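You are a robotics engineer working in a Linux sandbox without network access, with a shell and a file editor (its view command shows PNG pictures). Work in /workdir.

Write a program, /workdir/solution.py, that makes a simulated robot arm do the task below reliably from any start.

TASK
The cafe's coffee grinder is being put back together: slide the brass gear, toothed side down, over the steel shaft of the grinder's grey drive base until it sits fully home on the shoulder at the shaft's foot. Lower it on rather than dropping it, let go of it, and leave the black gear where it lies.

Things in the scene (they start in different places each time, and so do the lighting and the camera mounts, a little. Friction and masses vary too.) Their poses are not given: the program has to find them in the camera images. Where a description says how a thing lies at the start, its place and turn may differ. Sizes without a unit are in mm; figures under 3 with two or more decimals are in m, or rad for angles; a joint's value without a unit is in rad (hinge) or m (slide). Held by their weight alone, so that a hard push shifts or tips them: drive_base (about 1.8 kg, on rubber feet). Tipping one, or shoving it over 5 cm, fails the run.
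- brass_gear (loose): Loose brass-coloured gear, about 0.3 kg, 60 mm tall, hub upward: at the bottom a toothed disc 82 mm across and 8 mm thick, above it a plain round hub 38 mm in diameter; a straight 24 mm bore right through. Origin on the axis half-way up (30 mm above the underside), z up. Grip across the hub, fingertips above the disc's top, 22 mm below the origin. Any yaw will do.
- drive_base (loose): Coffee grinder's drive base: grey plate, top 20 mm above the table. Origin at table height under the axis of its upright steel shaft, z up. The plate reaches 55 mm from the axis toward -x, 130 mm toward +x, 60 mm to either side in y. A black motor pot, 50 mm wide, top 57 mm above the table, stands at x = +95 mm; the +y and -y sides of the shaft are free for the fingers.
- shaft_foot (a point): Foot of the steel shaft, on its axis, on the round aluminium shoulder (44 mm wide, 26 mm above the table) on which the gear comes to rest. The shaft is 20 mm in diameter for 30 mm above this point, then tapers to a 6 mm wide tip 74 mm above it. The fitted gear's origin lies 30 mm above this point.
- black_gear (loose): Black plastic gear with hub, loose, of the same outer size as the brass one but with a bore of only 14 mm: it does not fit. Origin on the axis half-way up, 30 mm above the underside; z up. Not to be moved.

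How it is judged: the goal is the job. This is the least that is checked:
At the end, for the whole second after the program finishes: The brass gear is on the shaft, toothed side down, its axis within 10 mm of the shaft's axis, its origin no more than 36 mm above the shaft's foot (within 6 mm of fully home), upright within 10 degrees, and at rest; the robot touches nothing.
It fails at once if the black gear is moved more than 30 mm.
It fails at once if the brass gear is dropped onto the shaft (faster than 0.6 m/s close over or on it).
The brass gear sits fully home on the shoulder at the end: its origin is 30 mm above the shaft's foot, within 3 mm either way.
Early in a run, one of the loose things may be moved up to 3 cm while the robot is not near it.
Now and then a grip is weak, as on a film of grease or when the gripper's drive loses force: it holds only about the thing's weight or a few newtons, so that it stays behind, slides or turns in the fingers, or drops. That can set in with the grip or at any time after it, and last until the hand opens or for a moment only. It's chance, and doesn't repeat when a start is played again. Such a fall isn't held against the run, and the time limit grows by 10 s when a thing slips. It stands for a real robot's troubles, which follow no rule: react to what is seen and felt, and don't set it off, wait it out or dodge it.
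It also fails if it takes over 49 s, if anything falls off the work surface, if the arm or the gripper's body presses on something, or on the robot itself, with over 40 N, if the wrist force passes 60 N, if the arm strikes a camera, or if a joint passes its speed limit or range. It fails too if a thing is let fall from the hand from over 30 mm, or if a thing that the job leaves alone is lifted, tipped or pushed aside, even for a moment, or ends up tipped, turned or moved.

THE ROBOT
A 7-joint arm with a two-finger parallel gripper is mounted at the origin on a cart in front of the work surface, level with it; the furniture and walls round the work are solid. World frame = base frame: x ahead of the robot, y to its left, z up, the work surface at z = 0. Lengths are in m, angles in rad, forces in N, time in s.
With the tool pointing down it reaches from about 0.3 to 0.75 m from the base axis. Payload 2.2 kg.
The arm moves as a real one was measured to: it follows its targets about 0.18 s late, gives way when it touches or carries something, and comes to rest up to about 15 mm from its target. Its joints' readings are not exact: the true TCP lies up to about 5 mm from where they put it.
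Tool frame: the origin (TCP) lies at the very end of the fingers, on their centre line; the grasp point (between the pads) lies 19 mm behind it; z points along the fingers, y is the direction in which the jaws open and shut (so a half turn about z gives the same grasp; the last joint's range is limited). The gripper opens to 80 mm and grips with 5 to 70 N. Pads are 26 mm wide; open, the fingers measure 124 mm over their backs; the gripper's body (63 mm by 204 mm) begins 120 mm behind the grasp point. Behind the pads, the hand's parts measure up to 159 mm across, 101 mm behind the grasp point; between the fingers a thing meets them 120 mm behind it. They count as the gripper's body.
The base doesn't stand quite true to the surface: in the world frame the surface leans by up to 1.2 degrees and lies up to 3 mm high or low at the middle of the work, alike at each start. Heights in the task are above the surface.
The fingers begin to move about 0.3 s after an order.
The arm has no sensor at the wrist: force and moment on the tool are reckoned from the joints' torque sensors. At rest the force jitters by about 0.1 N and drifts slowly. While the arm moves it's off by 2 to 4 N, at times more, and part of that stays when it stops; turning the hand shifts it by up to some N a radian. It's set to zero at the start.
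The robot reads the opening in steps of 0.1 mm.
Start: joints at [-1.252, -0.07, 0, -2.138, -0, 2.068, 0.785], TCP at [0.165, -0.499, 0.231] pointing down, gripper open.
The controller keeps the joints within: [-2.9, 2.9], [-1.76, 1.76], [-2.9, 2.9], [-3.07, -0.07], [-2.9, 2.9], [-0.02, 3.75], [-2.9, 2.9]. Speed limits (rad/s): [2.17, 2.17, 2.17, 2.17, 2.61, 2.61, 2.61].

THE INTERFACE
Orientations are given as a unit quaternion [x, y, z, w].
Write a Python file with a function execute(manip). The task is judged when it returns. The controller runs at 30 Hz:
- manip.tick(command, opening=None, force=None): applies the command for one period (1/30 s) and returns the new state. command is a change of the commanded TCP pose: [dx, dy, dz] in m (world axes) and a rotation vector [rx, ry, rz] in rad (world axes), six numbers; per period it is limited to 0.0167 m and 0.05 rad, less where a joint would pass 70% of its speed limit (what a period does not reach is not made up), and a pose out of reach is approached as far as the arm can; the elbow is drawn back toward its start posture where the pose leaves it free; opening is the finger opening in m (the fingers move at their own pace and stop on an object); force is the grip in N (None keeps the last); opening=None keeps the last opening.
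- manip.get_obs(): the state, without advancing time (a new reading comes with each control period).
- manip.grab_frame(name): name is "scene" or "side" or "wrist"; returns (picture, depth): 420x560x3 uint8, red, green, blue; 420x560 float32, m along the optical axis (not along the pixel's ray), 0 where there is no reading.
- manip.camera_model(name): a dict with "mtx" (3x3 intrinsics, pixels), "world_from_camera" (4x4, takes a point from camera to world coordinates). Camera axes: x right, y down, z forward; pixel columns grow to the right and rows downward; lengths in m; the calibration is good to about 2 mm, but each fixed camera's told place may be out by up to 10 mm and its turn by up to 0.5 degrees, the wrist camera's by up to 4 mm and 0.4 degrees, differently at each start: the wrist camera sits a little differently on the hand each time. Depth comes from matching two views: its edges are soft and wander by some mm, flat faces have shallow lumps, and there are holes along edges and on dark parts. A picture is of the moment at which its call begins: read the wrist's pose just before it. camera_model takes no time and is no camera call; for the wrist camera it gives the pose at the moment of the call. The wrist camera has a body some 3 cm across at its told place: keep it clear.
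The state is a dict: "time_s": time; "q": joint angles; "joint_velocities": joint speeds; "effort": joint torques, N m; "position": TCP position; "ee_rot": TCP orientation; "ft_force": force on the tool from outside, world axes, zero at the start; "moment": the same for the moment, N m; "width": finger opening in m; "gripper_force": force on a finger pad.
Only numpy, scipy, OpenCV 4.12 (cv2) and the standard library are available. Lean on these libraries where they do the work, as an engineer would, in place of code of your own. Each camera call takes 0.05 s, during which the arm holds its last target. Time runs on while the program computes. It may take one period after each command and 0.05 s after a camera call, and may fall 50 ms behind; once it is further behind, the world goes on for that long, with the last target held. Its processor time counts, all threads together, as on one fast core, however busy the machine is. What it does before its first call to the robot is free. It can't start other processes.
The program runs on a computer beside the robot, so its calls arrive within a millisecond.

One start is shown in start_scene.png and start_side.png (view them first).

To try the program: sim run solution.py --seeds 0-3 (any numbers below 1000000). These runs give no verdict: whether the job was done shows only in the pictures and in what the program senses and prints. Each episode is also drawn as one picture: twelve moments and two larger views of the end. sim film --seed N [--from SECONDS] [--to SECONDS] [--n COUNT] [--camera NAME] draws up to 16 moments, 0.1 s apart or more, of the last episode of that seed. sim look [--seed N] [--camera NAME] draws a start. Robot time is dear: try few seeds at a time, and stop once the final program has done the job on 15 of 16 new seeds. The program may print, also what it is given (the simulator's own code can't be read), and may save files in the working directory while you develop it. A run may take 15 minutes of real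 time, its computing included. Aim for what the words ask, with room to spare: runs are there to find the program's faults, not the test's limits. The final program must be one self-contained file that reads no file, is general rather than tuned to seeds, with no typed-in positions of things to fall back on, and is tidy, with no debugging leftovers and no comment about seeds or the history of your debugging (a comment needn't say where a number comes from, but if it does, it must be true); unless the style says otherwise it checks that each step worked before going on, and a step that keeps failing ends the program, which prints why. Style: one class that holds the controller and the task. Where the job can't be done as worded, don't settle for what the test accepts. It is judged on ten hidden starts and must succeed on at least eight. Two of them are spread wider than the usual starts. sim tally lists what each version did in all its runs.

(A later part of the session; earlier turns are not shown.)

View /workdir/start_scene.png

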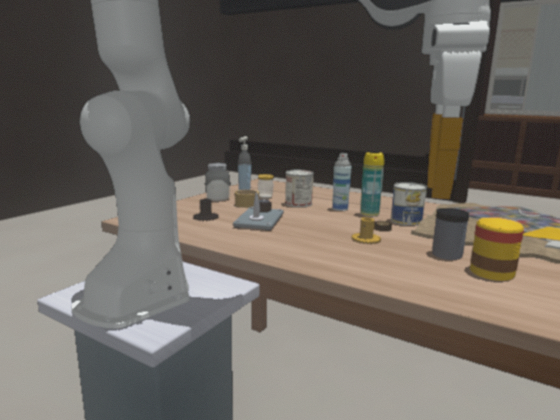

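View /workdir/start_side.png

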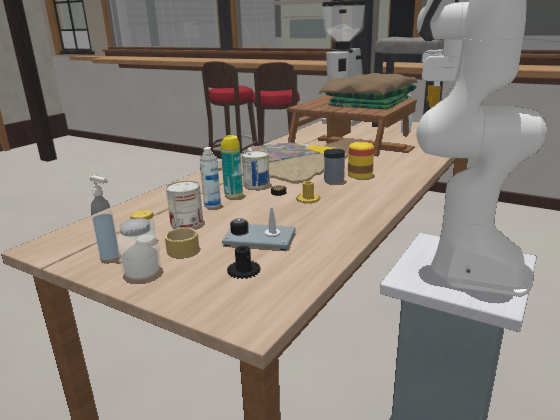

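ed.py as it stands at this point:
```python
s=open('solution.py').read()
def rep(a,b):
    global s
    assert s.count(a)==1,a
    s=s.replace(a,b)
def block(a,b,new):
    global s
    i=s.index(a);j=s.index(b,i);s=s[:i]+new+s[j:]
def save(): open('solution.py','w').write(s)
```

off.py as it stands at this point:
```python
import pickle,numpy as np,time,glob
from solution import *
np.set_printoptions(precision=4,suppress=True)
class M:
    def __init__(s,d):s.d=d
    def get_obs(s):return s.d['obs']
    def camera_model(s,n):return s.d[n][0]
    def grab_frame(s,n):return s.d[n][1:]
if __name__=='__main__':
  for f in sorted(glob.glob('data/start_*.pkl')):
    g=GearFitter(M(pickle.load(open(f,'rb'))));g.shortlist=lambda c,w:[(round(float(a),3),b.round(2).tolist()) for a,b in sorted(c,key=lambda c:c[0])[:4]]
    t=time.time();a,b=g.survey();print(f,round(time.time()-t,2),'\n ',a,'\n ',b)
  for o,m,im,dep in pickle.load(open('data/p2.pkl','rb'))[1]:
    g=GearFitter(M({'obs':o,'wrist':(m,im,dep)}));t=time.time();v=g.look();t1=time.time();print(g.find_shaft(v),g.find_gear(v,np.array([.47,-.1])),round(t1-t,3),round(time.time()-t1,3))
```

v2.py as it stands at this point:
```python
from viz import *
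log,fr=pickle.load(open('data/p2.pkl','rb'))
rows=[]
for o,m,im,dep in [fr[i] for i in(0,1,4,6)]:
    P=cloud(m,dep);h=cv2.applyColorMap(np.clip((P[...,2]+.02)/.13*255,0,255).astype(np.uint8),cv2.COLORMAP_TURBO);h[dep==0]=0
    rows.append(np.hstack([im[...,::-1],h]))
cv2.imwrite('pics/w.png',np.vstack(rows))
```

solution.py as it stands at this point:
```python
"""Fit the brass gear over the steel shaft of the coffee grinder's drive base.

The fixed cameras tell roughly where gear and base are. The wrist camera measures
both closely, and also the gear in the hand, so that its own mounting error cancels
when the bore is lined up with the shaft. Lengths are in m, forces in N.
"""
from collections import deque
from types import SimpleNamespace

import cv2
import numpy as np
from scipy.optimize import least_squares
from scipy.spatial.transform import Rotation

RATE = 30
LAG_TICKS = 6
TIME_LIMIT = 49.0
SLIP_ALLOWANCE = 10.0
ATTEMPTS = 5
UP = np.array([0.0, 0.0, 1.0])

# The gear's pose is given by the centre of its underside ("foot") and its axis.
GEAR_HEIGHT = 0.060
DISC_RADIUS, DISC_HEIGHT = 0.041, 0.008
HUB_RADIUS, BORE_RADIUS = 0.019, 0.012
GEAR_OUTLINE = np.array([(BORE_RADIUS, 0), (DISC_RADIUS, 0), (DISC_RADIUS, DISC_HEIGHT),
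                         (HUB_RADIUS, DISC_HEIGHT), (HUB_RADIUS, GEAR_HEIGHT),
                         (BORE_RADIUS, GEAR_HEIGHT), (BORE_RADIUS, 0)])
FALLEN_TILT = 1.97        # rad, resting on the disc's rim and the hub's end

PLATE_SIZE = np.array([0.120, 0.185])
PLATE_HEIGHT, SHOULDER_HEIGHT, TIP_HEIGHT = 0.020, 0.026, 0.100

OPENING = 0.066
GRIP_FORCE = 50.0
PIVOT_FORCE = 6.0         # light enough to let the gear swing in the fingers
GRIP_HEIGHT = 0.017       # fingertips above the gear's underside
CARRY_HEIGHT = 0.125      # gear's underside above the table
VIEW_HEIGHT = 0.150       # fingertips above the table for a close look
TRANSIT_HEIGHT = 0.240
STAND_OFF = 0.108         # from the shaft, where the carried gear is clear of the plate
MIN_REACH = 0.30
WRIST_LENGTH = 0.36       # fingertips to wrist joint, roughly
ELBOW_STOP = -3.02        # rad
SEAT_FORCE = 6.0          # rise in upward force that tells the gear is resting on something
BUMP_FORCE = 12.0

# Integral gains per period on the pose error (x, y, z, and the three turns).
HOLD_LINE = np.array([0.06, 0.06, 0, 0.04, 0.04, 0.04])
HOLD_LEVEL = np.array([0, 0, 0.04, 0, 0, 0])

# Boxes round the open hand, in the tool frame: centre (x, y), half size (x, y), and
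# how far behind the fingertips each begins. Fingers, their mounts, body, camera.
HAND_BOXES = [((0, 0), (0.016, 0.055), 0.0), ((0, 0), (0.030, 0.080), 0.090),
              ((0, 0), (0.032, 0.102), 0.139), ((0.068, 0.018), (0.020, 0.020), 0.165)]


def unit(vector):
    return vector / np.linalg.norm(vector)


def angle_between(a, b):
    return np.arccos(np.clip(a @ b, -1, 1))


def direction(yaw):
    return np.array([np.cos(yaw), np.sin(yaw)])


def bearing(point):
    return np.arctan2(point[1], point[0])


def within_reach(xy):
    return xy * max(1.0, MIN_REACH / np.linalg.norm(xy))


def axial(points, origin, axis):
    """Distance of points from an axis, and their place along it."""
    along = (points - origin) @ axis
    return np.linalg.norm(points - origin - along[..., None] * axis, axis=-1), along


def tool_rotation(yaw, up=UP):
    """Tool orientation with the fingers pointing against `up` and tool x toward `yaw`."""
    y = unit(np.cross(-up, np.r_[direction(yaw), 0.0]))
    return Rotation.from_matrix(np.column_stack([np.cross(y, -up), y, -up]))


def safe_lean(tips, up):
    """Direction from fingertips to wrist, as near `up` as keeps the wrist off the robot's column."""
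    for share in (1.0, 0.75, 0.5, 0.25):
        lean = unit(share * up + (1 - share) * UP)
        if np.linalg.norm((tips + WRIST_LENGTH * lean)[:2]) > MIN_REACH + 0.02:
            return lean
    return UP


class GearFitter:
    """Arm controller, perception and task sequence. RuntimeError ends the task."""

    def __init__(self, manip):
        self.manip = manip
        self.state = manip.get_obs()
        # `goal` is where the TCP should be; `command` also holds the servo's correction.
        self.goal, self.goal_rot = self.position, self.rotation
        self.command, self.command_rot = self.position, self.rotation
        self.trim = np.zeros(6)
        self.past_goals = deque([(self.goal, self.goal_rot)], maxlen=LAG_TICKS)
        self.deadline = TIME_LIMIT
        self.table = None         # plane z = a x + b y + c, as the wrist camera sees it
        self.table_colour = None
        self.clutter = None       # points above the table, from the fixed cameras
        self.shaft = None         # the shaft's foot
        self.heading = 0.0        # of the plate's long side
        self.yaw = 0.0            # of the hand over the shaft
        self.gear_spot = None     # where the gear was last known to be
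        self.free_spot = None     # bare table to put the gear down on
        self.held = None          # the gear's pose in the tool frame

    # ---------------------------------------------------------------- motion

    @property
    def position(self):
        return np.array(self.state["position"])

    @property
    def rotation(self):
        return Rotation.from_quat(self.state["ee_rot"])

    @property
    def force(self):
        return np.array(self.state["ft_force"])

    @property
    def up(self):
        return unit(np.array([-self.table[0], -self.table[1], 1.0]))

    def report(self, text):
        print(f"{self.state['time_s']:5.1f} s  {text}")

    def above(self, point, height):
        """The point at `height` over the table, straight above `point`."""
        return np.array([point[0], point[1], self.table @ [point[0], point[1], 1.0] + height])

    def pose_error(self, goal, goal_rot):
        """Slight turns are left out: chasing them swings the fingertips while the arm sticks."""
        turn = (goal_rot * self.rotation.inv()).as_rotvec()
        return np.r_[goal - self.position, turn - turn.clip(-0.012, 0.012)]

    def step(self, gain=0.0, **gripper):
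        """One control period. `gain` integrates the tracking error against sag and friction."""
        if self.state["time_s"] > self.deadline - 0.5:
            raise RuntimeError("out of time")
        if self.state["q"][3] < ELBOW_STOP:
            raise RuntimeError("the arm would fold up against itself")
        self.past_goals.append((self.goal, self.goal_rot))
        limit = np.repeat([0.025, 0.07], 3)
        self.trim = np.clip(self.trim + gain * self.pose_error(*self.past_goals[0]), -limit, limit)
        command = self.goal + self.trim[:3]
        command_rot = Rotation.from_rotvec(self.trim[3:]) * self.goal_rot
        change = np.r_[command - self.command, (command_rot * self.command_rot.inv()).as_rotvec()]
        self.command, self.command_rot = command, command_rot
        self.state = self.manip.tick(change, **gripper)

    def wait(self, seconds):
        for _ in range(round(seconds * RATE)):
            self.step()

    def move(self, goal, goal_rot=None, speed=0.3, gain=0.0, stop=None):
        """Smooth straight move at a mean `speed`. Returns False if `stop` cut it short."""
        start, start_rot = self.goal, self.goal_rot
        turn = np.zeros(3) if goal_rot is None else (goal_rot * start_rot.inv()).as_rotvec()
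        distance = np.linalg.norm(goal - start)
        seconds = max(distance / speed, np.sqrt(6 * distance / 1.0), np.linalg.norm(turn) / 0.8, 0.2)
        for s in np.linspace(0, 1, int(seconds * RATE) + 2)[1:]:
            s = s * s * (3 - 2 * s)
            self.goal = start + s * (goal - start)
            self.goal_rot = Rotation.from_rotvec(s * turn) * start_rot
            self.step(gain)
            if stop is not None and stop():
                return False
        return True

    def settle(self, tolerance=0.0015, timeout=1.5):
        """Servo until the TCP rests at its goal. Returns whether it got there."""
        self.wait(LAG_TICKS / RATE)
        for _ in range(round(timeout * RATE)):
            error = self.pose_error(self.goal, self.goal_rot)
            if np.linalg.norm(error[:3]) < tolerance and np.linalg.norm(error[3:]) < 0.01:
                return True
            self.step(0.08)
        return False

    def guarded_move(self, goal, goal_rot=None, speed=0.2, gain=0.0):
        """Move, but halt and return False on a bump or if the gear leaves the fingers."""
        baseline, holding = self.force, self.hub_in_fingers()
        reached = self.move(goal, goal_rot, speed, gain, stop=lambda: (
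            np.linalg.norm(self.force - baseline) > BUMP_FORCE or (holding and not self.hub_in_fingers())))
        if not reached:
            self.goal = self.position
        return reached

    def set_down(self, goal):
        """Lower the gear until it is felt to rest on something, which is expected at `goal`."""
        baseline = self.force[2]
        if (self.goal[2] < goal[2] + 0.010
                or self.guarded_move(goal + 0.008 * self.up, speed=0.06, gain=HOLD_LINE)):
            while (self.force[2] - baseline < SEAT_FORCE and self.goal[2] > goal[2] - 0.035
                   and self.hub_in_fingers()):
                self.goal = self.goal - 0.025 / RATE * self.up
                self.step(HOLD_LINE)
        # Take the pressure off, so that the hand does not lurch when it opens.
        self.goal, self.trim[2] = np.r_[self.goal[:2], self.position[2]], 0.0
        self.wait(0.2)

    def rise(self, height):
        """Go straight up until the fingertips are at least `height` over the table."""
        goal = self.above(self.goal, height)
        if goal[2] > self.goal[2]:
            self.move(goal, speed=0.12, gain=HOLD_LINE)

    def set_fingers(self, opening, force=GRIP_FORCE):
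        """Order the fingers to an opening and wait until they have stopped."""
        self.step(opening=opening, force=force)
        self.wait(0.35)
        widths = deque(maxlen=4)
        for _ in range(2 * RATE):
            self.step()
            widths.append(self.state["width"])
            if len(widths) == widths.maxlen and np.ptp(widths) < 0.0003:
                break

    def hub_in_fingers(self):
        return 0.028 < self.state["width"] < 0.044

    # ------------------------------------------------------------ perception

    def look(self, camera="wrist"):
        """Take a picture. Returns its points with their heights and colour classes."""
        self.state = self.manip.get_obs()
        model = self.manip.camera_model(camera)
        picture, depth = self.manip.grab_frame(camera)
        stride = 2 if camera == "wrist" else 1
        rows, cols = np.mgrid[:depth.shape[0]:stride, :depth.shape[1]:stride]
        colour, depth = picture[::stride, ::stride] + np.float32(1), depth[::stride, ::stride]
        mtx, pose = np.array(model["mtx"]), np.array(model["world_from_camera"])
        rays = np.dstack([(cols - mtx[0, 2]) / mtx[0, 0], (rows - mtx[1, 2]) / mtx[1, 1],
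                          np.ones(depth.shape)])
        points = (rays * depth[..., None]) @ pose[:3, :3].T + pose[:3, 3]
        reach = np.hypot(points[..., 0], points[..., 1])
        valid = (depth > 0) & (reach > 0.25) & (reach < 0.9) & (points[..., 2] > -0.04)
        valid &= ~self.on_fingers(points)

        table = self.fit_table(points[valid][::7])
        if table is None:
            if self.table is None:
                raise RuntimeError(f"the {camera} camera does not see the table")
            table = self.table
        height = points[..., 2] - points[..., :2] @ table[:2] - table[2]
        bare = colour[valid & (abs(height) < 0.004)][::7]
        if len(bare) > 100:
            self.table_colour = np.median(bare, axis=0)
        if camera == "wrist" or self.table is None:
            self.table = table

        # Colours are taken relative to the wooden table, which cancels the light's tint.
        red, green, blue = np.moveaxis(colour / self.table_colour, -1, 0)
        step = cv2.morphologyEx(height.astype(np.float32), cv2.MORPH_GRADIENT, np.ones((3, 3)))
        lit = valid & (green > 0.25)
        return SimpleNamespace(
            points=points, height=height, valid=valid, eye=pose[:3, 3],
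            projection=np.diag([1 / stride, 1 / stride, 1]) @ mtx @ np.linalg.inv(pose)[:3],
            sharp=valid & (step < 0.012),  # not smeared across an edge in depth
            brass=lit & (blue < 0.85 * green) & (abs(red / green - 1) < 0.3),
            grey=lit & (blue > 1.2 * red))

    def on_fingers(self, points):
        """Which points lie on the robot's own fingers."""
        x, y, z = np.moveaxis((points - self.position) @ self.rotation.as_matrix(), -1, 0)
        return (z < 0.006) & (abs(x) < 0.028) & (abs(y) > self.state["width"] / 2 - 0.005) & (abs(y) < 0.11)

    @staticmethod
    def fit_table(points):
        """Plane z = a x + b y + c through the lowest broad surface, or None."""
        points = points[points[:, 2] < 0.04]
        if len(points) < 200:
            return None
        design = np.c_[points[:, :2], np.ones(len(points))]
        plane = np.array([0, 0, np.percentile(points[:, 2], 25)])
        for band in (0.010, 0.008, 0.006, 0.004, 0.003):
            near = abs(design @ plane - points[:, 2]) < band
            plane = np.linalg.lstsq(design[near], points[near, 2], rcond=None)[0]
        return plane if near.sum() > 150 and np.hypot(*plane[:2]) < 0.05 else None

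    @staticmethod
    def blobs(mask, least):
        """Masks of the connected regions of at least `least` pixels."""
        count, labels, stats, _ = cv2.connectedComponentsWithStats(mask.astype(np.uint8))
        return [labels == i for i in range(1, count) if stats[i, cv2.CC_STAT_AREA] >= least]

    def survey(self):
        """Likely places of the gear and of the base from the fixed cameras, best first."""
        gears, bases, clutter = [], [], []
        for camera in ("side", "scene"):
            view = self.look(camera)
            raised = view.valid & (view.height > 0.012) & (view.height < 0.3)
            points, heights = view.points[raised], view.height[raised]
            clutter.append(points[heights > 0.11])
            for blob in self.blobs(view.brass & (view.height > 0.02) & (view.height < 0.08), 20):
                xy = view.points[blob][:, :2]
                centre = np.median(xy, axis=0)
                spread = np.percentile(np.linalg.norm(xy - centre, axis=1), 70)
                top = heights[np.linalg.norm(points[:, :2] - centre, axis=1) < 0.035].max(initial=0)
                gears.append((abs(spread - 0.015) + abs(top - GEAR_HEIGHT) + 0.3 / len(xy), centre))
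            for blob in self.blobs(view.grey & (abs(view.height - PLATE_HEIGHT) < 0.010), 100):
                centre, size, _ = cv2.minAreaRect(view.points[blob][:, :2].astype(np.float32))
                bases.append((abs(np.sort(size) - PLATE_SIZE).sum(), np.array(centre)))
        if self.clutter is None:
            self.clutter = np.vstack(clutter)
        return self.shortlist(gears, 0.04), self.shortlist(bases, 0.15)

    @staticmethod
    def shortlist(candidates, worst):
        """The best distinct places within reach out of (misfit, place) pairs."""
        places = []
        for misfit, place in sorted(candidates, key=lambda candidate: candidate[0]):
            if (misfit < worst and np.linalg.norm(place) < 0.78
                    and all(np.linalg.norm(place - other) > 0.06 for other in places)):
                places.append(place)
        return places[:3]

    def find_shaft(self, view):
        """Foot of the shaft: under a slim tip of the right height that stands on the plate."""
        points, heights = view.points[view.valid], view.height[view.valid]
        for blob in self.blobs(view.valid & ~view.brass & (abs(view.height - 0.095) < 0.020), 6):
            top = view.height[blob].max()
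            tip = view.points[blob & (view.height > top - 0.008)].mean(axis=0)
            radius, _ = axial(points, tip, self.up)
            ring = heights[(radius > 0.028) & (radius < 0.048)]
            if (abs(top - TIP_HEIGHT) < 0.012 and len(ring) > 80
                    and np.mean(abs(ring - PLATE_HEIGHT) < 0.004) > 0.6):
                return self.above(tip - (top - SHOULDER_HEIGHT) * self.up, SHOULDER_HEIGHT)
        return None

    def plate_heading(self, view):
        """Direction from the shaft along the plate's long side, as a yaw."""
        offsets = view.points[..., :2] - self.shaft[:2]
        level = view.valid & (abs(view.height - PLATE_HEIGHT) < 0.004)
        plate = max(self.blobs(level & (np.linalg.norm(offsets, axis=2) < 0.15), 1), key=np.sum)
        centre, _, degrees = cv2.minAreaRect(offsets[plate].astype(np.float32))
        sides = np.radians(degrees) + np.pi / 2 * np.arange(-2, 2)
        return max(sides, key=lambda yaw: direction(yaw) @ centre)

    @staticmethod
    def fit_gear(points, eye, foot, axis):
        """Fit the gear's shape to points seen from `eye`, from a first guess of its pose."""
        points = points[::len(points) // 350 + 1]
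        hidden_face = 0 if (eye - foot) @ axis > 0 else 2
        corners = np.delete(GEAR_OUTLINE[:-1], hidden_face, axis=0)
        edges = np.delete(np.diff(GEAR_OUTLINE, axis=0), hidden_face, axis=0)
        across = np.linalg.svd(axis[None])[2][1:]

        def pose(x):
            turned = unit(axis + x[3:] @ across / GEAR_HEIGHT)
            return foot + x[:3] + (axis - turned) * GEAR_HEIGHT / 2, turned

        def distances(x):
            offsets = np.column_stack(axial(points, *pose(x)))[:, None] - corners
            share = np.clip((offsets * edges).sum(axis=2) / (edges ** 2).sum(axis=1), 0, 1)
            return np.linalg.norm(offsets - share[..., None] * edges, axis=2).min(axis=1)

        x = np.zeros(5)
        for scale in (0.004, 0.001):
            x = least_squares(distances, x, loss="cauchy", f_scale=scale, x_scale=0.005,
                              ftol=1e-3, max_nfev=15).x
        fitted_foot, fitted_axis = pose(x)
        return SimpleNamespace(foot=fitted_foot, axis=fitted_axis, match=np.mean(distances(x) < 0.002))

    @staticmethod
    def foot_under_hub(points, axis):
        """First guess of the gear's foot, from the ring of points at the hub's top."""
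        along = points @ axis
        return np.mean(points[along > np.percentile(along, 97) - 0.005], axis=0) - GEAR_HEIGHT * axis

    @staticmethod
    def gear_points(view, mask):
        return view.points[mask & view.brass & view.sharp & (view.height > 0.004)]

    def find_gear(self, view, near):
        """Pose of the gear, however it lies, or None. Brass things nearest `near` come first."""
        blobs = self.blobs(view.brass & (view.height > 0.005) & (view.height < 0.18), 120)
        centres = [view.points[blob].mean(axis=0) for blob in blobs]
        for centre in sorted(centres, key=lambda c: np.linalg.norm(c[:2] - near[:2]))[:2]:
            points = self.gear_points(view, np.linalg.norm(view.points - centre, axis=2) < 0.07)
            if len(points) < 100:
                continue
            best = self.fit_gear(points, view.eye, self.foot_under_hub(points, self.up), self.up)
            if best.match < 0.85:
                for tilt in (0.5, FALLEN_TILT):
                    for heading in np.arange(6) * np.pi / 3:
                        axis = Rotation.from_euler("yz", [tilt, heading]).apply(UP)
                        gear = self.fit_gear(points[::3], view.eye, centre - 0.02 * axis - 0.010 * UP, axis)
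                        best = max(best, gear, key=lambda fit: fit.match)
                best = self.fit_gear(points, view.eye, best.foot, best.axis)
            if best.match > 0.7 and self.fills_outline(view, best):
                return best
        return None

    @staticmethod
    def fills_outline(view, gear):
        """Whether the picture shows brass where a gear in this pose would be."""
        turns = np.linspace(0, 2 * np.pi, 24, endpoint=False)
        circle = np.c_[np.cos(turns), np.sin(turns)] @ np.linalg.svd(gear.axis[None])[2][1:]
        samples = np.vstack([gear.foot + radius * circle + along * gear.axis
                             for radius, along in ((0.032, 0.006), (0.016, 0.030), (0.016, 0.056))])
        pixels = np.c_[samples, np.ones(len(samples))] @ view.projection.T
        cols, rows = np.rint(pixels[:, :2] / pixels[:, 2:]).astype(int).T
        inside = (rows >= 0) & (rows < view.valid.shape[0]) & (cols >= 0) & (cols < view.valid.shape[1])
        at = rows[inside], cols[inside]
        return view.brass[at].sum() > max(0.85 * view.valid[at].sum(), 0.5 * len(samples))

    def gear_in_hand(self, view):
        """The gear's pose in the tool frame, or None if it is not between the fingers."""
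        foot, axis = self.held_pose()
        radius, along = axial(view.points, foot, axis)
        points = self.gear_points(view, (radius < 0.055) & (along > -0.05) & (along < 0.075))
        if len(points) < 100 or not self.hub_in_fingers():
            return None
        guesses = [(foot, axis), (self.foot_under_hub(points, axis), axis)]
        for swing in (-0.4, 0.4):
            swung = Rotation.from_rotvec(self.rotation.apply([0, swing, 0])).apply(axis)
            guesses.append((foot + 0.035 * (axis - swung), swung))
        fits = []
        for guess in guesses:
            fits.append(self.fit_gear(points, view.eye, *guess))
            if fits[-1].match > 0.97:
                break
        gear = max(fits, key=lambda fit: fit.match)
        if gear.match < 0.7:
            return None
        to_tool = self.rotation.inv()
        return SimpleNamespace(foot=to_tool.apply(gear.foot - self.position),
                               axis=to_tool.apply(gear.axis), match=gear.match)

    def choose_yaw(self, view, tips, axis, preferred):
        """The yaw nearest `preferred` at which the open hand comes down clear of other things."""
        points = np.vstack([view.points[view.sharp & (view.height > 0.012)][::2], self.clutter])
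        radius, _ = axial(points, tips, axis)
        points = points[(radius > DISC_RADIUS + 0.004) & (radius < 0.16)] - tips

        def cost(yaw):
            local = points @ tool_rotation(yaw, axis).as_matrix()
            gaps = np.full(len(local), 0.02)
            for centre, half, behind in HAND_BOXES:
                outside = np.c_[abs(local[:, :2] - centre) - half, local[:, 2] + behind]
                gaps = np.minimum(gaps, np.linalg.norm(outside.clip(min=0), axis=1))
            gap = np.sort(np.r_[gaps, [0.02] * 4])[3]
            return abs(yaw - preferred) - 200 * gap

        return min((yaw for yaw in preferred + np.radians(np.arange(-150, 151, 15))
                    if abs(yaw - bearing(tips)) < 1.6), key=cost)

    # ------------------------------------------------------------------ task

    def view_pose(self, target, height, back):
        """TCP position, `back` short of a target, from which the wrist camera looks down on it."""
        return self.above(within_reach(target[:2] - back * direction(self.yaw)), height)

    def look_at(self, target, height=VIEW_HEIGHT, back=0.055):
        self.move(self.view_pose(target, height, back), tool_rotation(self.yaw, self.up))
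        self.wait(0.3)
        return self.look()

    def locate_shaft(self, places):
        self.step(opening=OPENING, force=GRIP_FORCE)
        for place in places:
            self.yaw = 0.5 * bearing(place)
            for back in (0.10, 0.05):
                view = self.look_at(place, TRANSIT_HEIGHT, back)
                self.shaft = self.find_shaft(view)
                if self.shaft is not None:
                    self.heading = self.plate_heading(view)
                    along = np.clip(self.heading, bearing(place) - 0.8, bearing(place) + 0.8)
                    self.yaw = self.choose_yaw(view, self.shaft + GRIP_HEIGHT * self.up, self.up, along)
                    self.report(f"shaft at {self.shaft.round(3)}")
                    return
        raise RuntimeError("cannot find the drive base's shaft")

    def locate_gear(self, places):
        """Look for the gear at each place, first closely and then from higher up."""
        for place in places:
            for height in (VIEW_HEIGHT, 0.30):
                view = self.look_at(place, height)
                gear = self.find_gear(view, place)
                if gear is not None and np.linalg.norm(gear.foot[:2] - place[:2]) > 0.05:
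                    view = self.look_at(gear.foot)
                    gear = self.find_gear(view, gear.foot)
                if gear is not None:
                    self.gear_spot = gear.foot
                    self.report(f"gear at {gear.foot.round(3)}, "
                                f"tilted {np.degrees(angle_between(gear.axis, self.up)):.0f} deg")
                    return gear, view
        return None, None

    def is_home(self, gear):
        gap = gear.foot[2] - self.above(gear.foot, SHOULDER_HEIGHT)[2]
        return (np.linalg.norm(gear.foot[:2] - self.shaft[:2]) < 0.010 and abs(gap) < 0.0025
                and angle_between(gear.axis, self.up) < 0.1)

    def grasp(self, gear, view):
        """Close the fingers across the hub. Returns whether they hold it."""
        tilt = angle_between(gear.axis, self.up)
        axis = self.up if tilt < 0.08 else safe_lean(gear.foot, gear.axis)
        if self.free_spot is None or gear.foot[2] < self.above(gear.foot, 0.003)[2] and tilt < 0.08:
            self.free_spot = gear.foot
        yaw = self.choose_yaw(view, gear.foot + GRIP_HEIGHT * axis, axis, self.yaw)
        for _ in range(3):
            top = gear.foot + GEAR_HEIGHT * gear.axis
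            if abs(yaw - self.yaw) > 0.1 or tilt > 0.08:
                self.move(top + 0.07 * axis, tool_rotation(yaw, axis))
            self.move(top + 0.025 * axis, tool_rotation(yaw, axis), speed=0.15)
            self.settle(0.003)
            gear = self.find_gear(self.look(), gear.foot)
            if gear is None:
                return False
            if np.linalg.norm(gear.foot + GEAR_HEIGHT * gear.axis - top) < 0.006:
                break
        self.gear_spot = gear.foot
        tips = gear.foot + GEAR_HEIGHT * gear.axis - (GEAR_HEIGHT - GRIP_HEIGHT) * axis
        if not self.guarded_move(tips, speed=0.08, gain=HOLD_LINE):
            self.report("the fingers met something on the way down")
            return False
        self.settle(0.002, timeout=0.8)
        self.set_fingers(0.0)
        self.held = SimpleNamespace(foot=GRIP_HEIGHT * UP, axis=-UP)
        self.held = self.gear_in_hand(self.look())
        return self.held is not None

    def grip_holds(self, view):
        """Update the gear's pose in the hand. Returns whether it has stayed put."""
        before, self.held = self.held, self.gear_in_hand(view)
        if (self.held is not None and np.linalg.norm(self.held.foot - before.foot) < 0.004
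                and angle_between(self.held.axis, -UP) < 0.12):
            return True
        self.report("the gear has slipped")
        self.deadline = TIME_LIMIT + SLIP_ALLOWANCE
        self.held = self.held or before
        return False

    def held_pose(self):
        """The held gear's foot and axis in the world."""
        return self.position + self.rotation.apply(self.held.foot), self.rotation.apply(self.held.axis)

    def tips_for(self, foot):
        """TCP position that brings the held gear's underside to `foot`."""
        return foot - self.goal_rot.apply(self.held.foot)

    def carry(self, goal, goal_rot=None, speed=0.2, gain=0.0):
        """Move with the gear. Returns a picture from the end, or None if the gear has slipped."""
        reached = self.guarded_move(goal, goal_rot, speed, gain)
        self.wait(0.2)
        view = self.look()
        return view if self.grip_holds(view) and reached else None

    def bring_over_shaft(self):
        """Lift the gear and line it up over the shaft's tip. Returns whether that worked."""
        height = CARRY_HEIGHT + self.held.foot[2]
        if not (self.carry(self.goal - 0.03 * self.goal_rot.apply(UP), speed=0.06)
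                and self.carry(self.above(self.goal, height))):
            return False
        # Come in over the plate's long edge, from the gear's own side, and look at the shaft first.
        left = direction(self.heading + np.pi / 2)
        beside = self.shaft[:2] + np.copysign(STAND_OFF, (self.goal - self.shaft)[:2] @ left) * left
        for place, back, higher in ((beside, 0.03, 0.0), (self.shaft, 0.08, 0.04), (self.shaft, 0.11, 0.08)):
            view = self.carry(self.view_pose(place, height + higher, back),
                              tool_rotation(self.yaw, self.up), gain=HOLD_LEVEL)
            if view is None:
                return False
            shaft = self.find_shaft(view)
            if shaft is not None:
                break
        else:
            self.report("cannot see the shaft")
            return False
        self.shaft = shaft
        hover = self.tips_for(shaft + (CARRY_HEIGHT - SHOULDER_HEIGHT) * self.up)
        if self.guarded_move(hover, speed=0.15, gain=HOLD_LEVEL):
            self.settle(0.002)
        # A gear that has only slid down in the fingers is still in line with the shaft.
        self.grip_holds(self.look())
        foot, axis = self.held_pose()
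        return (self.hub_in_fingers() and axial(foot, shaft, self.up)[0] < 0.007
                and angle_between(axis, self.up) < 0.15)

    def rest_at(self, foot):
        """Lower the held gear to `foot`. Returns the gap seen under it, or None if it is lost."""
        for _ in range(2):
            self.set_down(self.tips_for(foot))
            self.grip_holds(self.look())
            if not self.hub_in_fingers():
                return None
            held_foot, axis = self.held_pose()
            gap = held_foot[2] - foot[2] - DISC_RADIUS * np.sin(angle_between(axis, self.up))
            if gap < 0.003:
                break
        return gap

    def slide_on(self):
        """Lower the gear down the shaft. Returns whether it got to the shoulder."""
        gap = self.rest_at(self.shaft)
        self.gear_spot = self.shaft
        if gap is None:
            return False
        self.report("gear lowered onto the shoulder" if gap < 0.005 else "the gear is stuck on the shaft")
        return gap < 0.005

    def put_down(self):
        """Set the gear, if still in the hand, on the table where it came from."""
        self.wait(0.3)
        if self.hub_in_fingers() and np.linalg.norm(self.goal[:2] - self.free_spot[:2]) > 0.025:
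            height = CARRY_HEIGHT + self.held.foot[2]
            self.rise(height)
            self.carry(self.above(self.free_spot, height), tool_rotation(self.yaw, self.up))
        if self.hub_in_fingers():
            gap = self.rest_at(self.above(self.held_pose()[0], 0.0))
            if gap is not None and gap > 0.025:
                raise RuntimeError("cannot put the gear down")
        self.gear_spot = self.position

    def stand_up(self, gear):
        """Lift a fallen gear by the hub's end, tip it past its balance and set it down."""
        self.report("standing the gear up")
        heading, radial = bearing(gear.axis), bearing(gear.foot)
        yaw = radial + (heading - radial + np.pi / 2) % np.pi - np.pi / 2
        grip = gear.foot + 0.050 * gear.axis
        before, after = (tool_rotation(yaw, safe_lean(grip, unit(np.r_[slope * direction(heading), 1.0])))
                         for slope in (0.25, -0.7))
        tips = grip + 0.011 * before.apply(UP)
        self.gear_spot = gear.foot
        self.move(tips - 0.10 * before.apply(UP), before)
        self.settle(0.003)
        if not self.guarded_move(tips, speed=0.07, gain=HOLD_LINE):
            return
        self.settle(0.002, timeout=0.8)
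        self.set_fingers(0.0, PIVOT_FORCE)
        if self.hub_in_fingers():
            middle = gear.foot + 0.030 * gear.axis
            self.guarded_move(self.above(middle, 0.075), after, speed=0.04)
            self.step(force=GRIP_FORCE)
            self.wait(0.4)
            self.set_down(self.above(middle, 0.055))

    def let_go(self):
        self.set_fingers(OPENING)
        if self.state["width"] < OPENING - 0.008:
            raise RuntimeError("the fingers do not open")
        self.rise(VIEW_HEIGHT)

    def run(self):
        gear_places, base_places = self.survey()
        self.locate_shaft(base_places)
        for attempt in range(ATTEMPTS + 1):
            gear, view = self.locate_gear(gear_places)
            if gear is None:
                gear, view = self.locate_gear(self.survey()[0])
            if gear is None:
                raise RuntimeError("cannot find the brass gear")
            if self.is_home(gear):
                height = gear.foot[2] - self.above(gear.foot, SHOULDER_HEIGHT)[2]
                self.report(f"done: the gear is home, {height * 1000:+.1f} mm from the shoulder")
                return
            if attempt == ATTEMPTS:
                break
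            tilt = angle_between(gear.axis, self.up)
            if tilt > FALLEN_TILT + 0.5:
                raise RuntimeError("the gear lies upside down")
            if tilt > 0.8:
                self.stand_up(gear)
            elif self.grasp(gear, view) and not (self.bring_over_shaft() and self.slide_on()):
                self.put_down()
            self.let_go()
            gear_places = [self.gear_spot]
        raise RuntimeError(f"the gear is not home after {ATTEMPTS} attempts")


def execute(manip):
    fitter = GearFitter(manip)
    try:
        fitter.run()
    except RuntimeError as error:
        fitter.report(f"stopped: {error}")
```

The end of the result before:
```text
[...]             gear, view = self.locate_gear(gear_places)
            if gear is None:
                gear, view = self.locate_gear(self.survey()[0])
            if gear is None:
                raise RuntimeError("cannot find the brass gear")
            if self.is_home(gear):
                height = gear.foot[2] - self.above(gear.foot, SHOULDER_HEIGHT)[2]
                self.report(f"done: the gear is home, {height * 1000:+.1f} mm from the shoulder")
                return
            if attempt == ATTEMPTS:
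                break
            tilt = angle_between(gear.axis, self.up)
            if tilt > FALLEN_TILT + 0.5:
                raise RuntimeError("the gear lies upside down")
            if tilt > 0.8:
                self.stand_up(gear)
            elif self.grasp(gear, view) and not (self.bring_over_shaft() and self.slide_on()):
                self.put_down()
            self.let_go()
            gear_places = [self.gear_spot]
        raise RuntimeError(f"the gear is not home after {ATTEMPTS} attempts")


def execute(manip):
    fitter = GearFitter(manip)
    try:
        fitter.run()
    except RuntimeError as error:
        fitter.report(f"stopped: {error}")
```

```bash
cd /workdir; python3 - <<'E'
from ed import *
rep('''    def settle(self, tolerance=0.0015, timeout=1.5):
        """Servo until the TCP rests at its goal. Returns whether it got there."""''','''    def settle(self, tolerance, timeout=1.5):
        """Servo the TCP onto its goal. The camera then checks the result."""''')
rep('''                return True
            self.step(0.08)
        return False
''','''                break
            self.step(0.08)
''')
rep("Servo the TCP onto its goal. The camera then checks the result.","Servo the TCP onto its goal, for `timeout` seconds at most.")
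rep("seconds = max(distance / speed, np.sqrt(6 * distance / 1.0), np.linalg.norm(turn) / 0.8, 0.2)","""seconds = max(distance / speed, np.sqrt(6 * distance / PEAK_ACCELERATION),
                      np.linalg.norm(turn) / TURN_SPEED, 0.2)""")
rep("LAG_TICKS = 6\n","LAG_TICKS = 6\nPEAK_ACCELERATION = 1.0   # m/s^2\nTURN_SPEED = 0.8          # rad/s, mean\n")
rep('"""Slight turns are left out: chasing them swings the fingertips while the arm sticks."""','"""Shift and turn to a goal. Slight turns are left out: chasing them swings the fingertips."""')
rep("or gear.foot[2] < self.above(gear.foot, 0.003)[2] and tilt < 0.08:","or (gear.foot[2] < self.above(gear.foot, 0.003)[2] and tilt < 0.08):")
save()
E
sim run solution.py --seeds 100-107 | grep -v "printed"
```

```text
seed 100: ran (19.07 s)
  peaks (forces smoothed over 0.04 s; joint_speed as a share of its limit): {'wrist_N': 8.99, 'joint_speed': 0.39}
      2.2 s  shaft at [ 0.434 -0.042  0.028]
      3.9 s  gear at [0.514 0.172 0.004], tilted 0 deg
     15.0 s  gear lowered onto the shoulder
     17.7 s  gear at [ 0.437 -0.037  0.029], tilted 0 deg
     17.7 s  done: the gear is home, +0.2 mm from the shoulder
seed 101: ran (18.52 s, 0.06 s of it while the program computed)
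  peaks (forces smoothed over 0.04 s; joint_speed as a share of its limit): {'wrist_N': 6.38, 'joint_speed': 0.33}
      2.4 s  shaft at [ 0.502 -0.008  0.03 ]
      3.8 s  gear at [ 0.508 -0.182  0.004], tilted 0 deg
     14.5 s  gear lowered onto the shoulder
     17.2 s  gear at [ 0.502 -0.006  0.03 ], tilted 0 deg
     17.2 s  done: the gear is home, +0.1 mm from the shoulder
seed 102: ran (19.33 s, 0.07 s of it while the program computed)
  peaks (forces smoothed over 0.04 s; joint_speed as a share of its limit): {'wrist_N': 5.98, 'joint_speed': 0.34}
      2.4 s  shaft at [0.496 0.013 0.023]
      4.3 s  gear at [ 0.429 -0.375 -0.003], tilted 0 deg
     15.3 s  gear lowered onto the shoulder
     18.0 s  gear at [0.496 0.016 0.024], tilted 0 deg
     18.0 s  done: the gear is home, +0.3 mm from the shoulder
seed 103: ran (18.58 s, 0.05 s of it while the program computed)
  peaks (forces smoothed over 0.04 s; joint_speed as a share of its limit): {'wrist_N': 6.18, 'joint_speed': 0.32}
      2.1 s  shaft at [ 0.39  -0.159  0.028]
      3.8 s  gear at [0.503 0.141 0.002], tilted 0 deg
     14.6 s  gear lowered onto the shoulder
     17.2 s  gear at [ 0.41  -0.139  0.027], tilted 0 deg
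     17.2 s  done: the gear is home, +0.2 mm from the shoulder
seed 104: ran (19.9 s)
  peaks (forces smoothed over 0.04 s; joint_speed as a share of its limit): {'wrist_N': 6.65, 'joint_speed': 0.33}
      2.5 s  shaft at [ 0.619 -0.012  0.032]
      4.2 s  gear at [0.482 0.198 0.005], tilted 0 deg
     15.8 s  gear lowered onto the shoulder
     18.6 s  gear at [ 0.614 -0.03   0.032], tilted 0 deg
     18.6 s  done: the gear is home, -0.1 mm from the shoulder
seed 105: ran (19.43 s, 0.1 s of it while the program computed)
  peaks (forces smoothed over 0.04 s; joint_speed as a share of its limit): {'wrist_N': 5.92, 'joint_speed': 0.3}
      2.5 s  shaft at [ 0.57  -0.003  0.029]
      4.3 s  gear at [ 0.555 -0.307  0.003], tilted 0 deg
     15.4 s  gear lowered onto the shoulder
     18.1 s  gear at [ 0.569 -0.001  0.03 ], tilted 0 deg
     18.1 s  done: the gear is home, +0.3 mm from the shoulder
seed 106: ran (18.82 s, 0.05 s of it while the program computed)
  peaks (forces smoothed over 0.04 s; joint_speed as a share of its limit): {'wrist_N': 8.47, 'joint_speed': 0.34}
      2.5 s  shaft at [0.51  0.036 0.03 ]
      4.2 s  gear at [0.422 0.276 0.003], tilted 0 deg
     14.8 s  gear lowered onto the shoulder
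     17.5 s  gear at [0.518 0.016 0.03 ], tilted 0 deg
     17.5 s  done: the gear is home, +0.2 mm from the shoulder
seed 107: ran (20.73 s)
  peaks (forces smoothed over 0.04 s; joint_speed as a share of its limit): {'wrist_N': 5.56, 'joint_speed': 0.45}
      2.3 s  shaft at [ 0.559 -0.098  0.029]
      3.9 s  gear at [ 0.552 -0.35   0.003], tilted 0 deg
     16.7 s  gear lowered onto the shoulder
     19.4 s  gear at [ 0.559 -0.096  0.028], tilted 0 deg
     19.4 s  done: the gear is home, +0.0 mm from the shoulder
seed 100 drawn, picture: /workdir/pics/film_41_100.png
seed 101 drawn, picture: /workdir/pics/film_41_101.png
seed 102 drawn, picture: /workdir/pics/film_41_102.png
seed 103 drawn, picture: /workdir/pics/film_41_103.png
seed 104 drawn, picture: /workdir/pics/film_41_104.png
seed 105 drawn, picture: /workdir/pics/film_41_105.png
seed 106 drawn, picture: /workdir/pics/film_41_106.png
seed 107 drawn, picture: /workdir/pics/film_41_107.png
8 run
```

```bash
cd /workdir; sim run solution.py --seeds 108-115 | grep -v "printed\|drawn"; python3 - <<'E'
import cv2,glob,numpy as np
ims=[]
for s in range(100,116):
    I=cv2.imread(sorted(glob.glob(f'pics/film_*_{s}.png'))[-1])[675:]
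    a=cv2.resize(I[:300,100:500],(240,180));b=cv2.resize(I[140:365,680:1040],(288,180))
    ims.append(cv2.putText(np.hstack([a,b]),str(s),(5,170),0,.6,(0,0,255),2))
ims+= [ims[0]*0]*2
cv2.imwrite('pics/w.png',np.vstack([np.hstack(ims[i:i+3]) for i in range(0,18,3)]))
E
sim tally
```

View /workdir/pics/w.png

```text
seed 108: ran (18.17 s)
  peaks (forces smoothed over 0.04 s; joint_speed as a share of its limit): {'wrist_N': 5.95, 'joint_speed': 0.29}
      2.4 s  shaft at [ 0.564 -0.039  0.027]
      3.8 s  gear at [ 0.522 -0.227  0.001], tilted 0 deg
     14.1 s  gear lowered onto the shoulder
     16.8 s  gear at [ 0.563 -0.037  0.028], tilted 0 deg
     16.8 s  done: the gear is home, +0.2 mm from the shoulder
seed 109: ran (19.07 s)
  peaks (forces smoothed over 0.04 s; joint_speed as a share of its limit): {'wrist_N': 6.79, 'joint_speed': 0.34}
      2.5 s  shaft at [ 0.631 -0.006  0.031]
      4.4 s  gear at [0.452 0.324 0.004], tilted 0 deg
     15.0 s  gear lowered onto the shoulder
     17.7 s  gear at [ 0.632 -0.004  0.031], tilted 0 deg
     17.7 s  done: the gear is home, +0.0 mm from the shoulder
seed 110: ran (20.03 s)
  peaks (forces smoothed over 0.04 s; joint_speed as a share of its limit): {'wrist_N': 8.53, 'joint_speed': 0.29}
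      2.2 s  shaft at [ 0.495 -0.114  0.031]
      4.1 s  gear at [0.499 0.295 0.005], tilted 0 deg
     16.0 s  gear lowered onto the shoulder
     18.7 s  gear at [ 0.485 -0.13   0.031], tilted 0 deg
     18.7 s  done: the gear is home, +0.2 mm from the shoulder
seed 111: ran (18.35 s, 0.05 s of it while the program computed)
  peaks (forces smoothed over 0.04 s; joint_speed as a share of its limit): {'wrist_N': 5.39, 'joint_speed': 0.3}
      2.2 s  shaft at [ 0.583 -0.124  0.029]
      3.9 s  gear at [0.461 0.132 0.001], tilted 0 deg
     14.3 s  gear lowered onto the shoulder
     17.0 s  gear at [ 0.585 -0.121  0.029], tilted 0 deg
     17.0 s  done: the gear is home, +0.3 mm from the shoulder
seed 112: ran (18.87 s)
  peaks (forces smoothed over 0.04 s; joint_speed as a share of its limit): {'wrist_N': 7.41, 'joint_speed': 0.43}
      2.3 s  shaft at [0.534 0.013 0.029]
      4.0 s  gear at [0.446 0.266 0.003], tilted 0 deg
     14.8 s  gear lowered onto the shoulder
     17.5 s  gear at [0.539 0.017 0.03 ], tilted 0 deg
     17.5 s  done: the gear is home, +0.3 mm from the shoulder
seed 113: ran (18.53 s)
  peaks (forces smoothed over 0.04 s; joint_speed as a share of its limit): {'wrist_N': 6.63, 'joint_speed': 0.31}
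      2.2 s  shaft at [ 0.522 -0.08   0.028]
      3.7 s  gear at [ 0.484 -0.248  0.002], tilted 0 deg
     14.5 s  gear lowered onto the shoulder
     17.2 s  gear at [ 0.537 -0.06   0.028], tilted 0 deg
     17.2 s  done: the gear is home, +0.4 mm from the shoulder
seed 114: ran (18.4 s)
  peaks (forces smoothed over 0.04 s; joint_speed as a share of its limit): {'wrist_N': 6.07, 'joint_speed': 0.27}
      2.4 s  shaft at [ 0.6   -0.086  0.03 ]
      4.0 s  gear at [0.506 0.147 0.002], tilted 0 deg
     14.4 s  gear lowered onto the shoulder
     17.1 s  gear at [ 0.628 -0.082  0.029], tilted 0 deg
     17.1 s  done: the gear is home, +0.0 mm from the shoulder
seed 115: ran (21.03 s)
  peaks (forces smoothed over 0.04 s; joint_speed as a share of its limit): {'wrist_N': 7.67, 'joint_speed': 0.4}
      2.6 s  shaft at [0.436 0.103 0.024]
      4.8 s  gear at [ 0.345 -0.382 -0.003], tilted 0 deg
     17.0 s  gear lowered onto the shoulder
     19.7 s  gear at [0.428 0.088 0.024], tilted 0 deg
     19.7 s  done: the gear is home, +0.1 mm from the shoulder
8 run
versions 1-6: 20 runs
version 7, dev_11.py: 1 runs, on seeds 11; peak wrist force 4 N, highest fall 75 mm, largest shift of a thing to be left alone 0 mm
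version 8, dev_12.py: 1 runs, on seeds 12; peak wrist force 6 N, highest fall 77 mm, largest shift of a thing to be left alone 0 mm
version 9, dev_13.py: 1 runs, on seeds 13; peak wrist force 5 N, highest fall 58 mm, largest shift of a thing to be left alone 0 mm
version 10, dev_14.py: 1 runs, on seeds 14; peak wrist force 5 N, highest fall 75 mm, largest shift of a thing to be left alone 0 mm
version 11, dev_15.py: 1 runs, on seeds 15; peak wrist force 6 N, highest fall 102 mm, largest shift of a thing to be left alone 0 mm
version 12, dev_14.py: 1 runs, on seeds 14; peak wrist force 5 N, highest fall 522 mm, largest shift of a thing to be left alone 0 mm
version 13, dev_14.py: 1 runs, on seeds 14; peak wrist force 5 N, highest fall 60 mm, largest shift of a thing to be left alone 0 mm
version 14, dev_16.py: 1 runs, on seeds 16; peak wrist force 4 N, highest fall 18 mm, largest shift of a thing to be left alone 0 mm
version 15, dev_17.py: 1 runs, on seeds 17; peak wrist force 4 N, highest fall 74 mm, largest shift of a thing to be left alone 0 mm
version 16, dev_e.py: 2 runs, on seeds 18-19; peak wrist force 8 N, highest fall 87 mm, largest shift of a thing to be left alone 0 mm
version 17, dev_e.py: 2 runs, on seeds 20-21; peak wrist force 10 N, highest fall 40 mm, largest shift of a thing to be left alone 0 mm
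version 18, solution.py as it stands: 16 runs, on seeds 100-115; peak wrist force 9 N, highest fall 0 mm, largest shift of a thing to be left alone 0 mm
```

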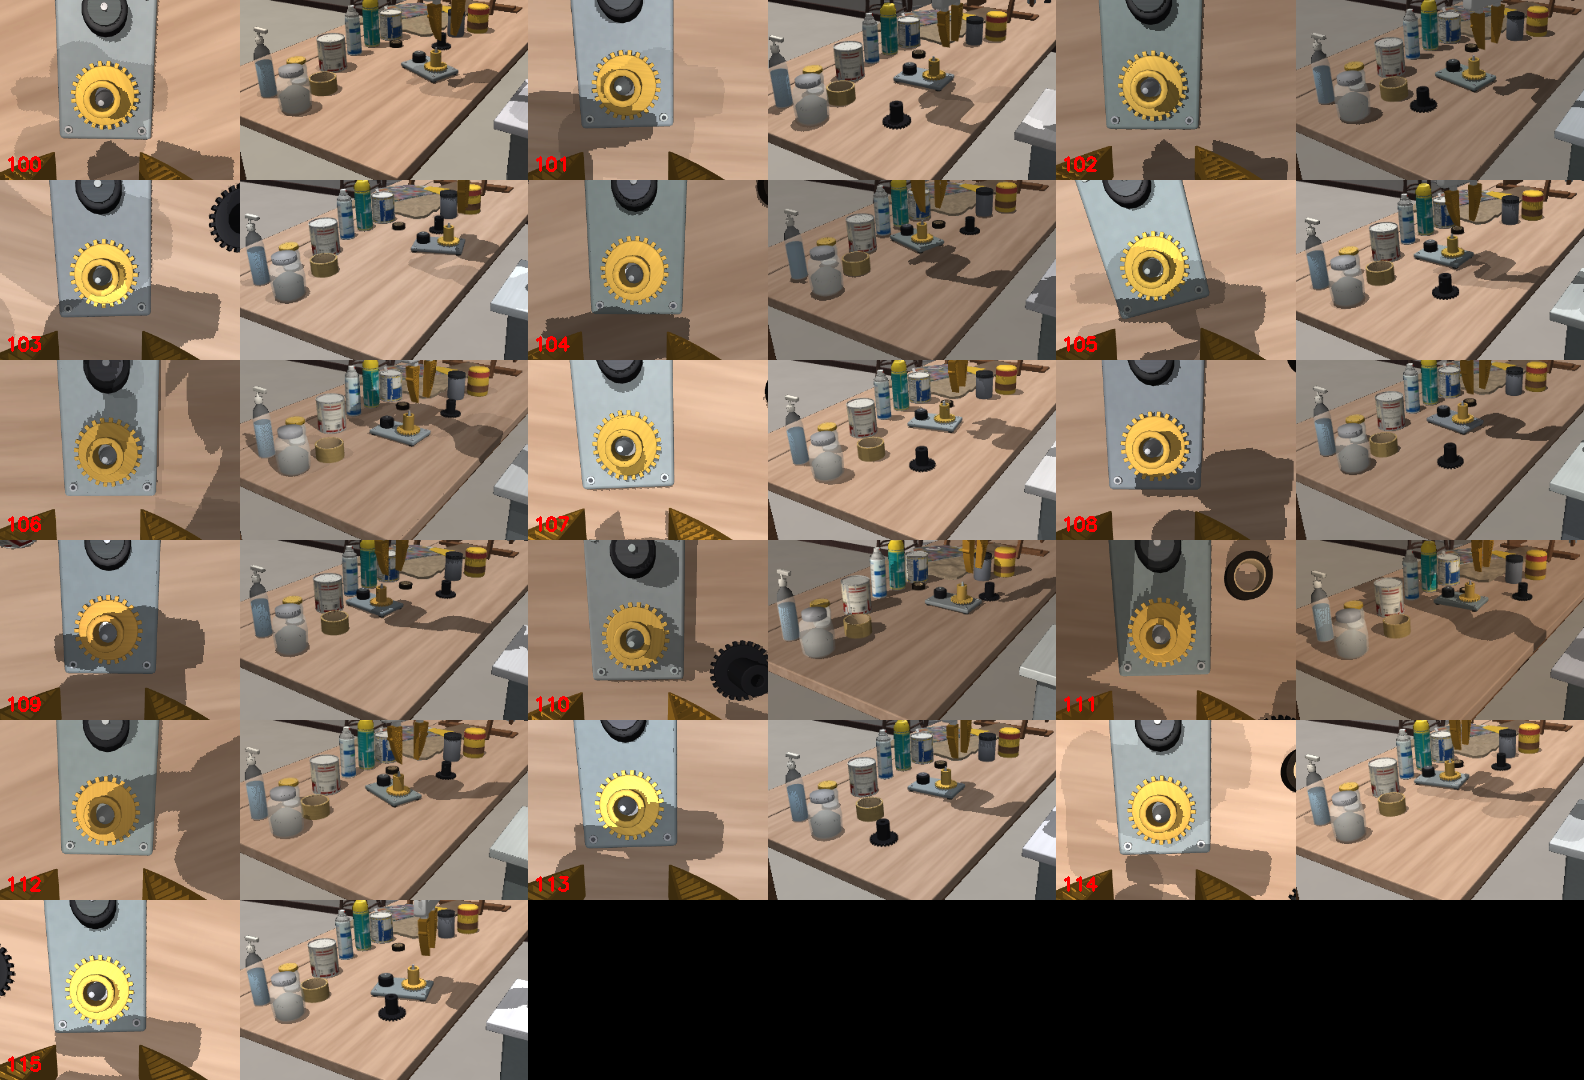

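```bash
cd /workdir; cat > off6.py <<'E'
from off import *
log,fr=pickle.load(open('data/run_14.pkl','rb'))
name,o,m,im,dep=min(fr,key=lambda f:abs(f[1]['time_s']-8.7))
mm=M({'obs':o,'wrist':(m,im,dep)});mm.tick=lambda c,**k:o
g=GearFitter(mm);g.held=SimpleNamespace(foot=GRIP_HEIGHT*UP,axis=-UP)
print(g.grip_holds(g.look()),g.held);g.free_spot=g.position;g.put_down();print('put_down returned',g.gear_spot)
E
python3 off6.py; mkdir -p dev; mv dev*.py off*.py probe*.py v*.py tr.py ed.py mkdev.py *.sh out.txt dev/; rm -rf data __pycache__; ls; sim tally | tail -1
```

```text
  8.7 s  the gear has slipped
False namespace(foot=array([-0.0044,  0.0016,  0.0359]), axis=array([ 0.0075,  0.0114, -0.9999]), match=np.float64(0.9785276073619632))
put_down returned [0.3959 0.173  0.037 ]
dev
pics
solution.py
start_scene.png
start_side.png
version 18, solution.py as it stands: 16 runs, on seeds 100-115; peak wrist force 9 N, highest fall 0 mm, largest shift of a thing to be left alone 0 mm
```

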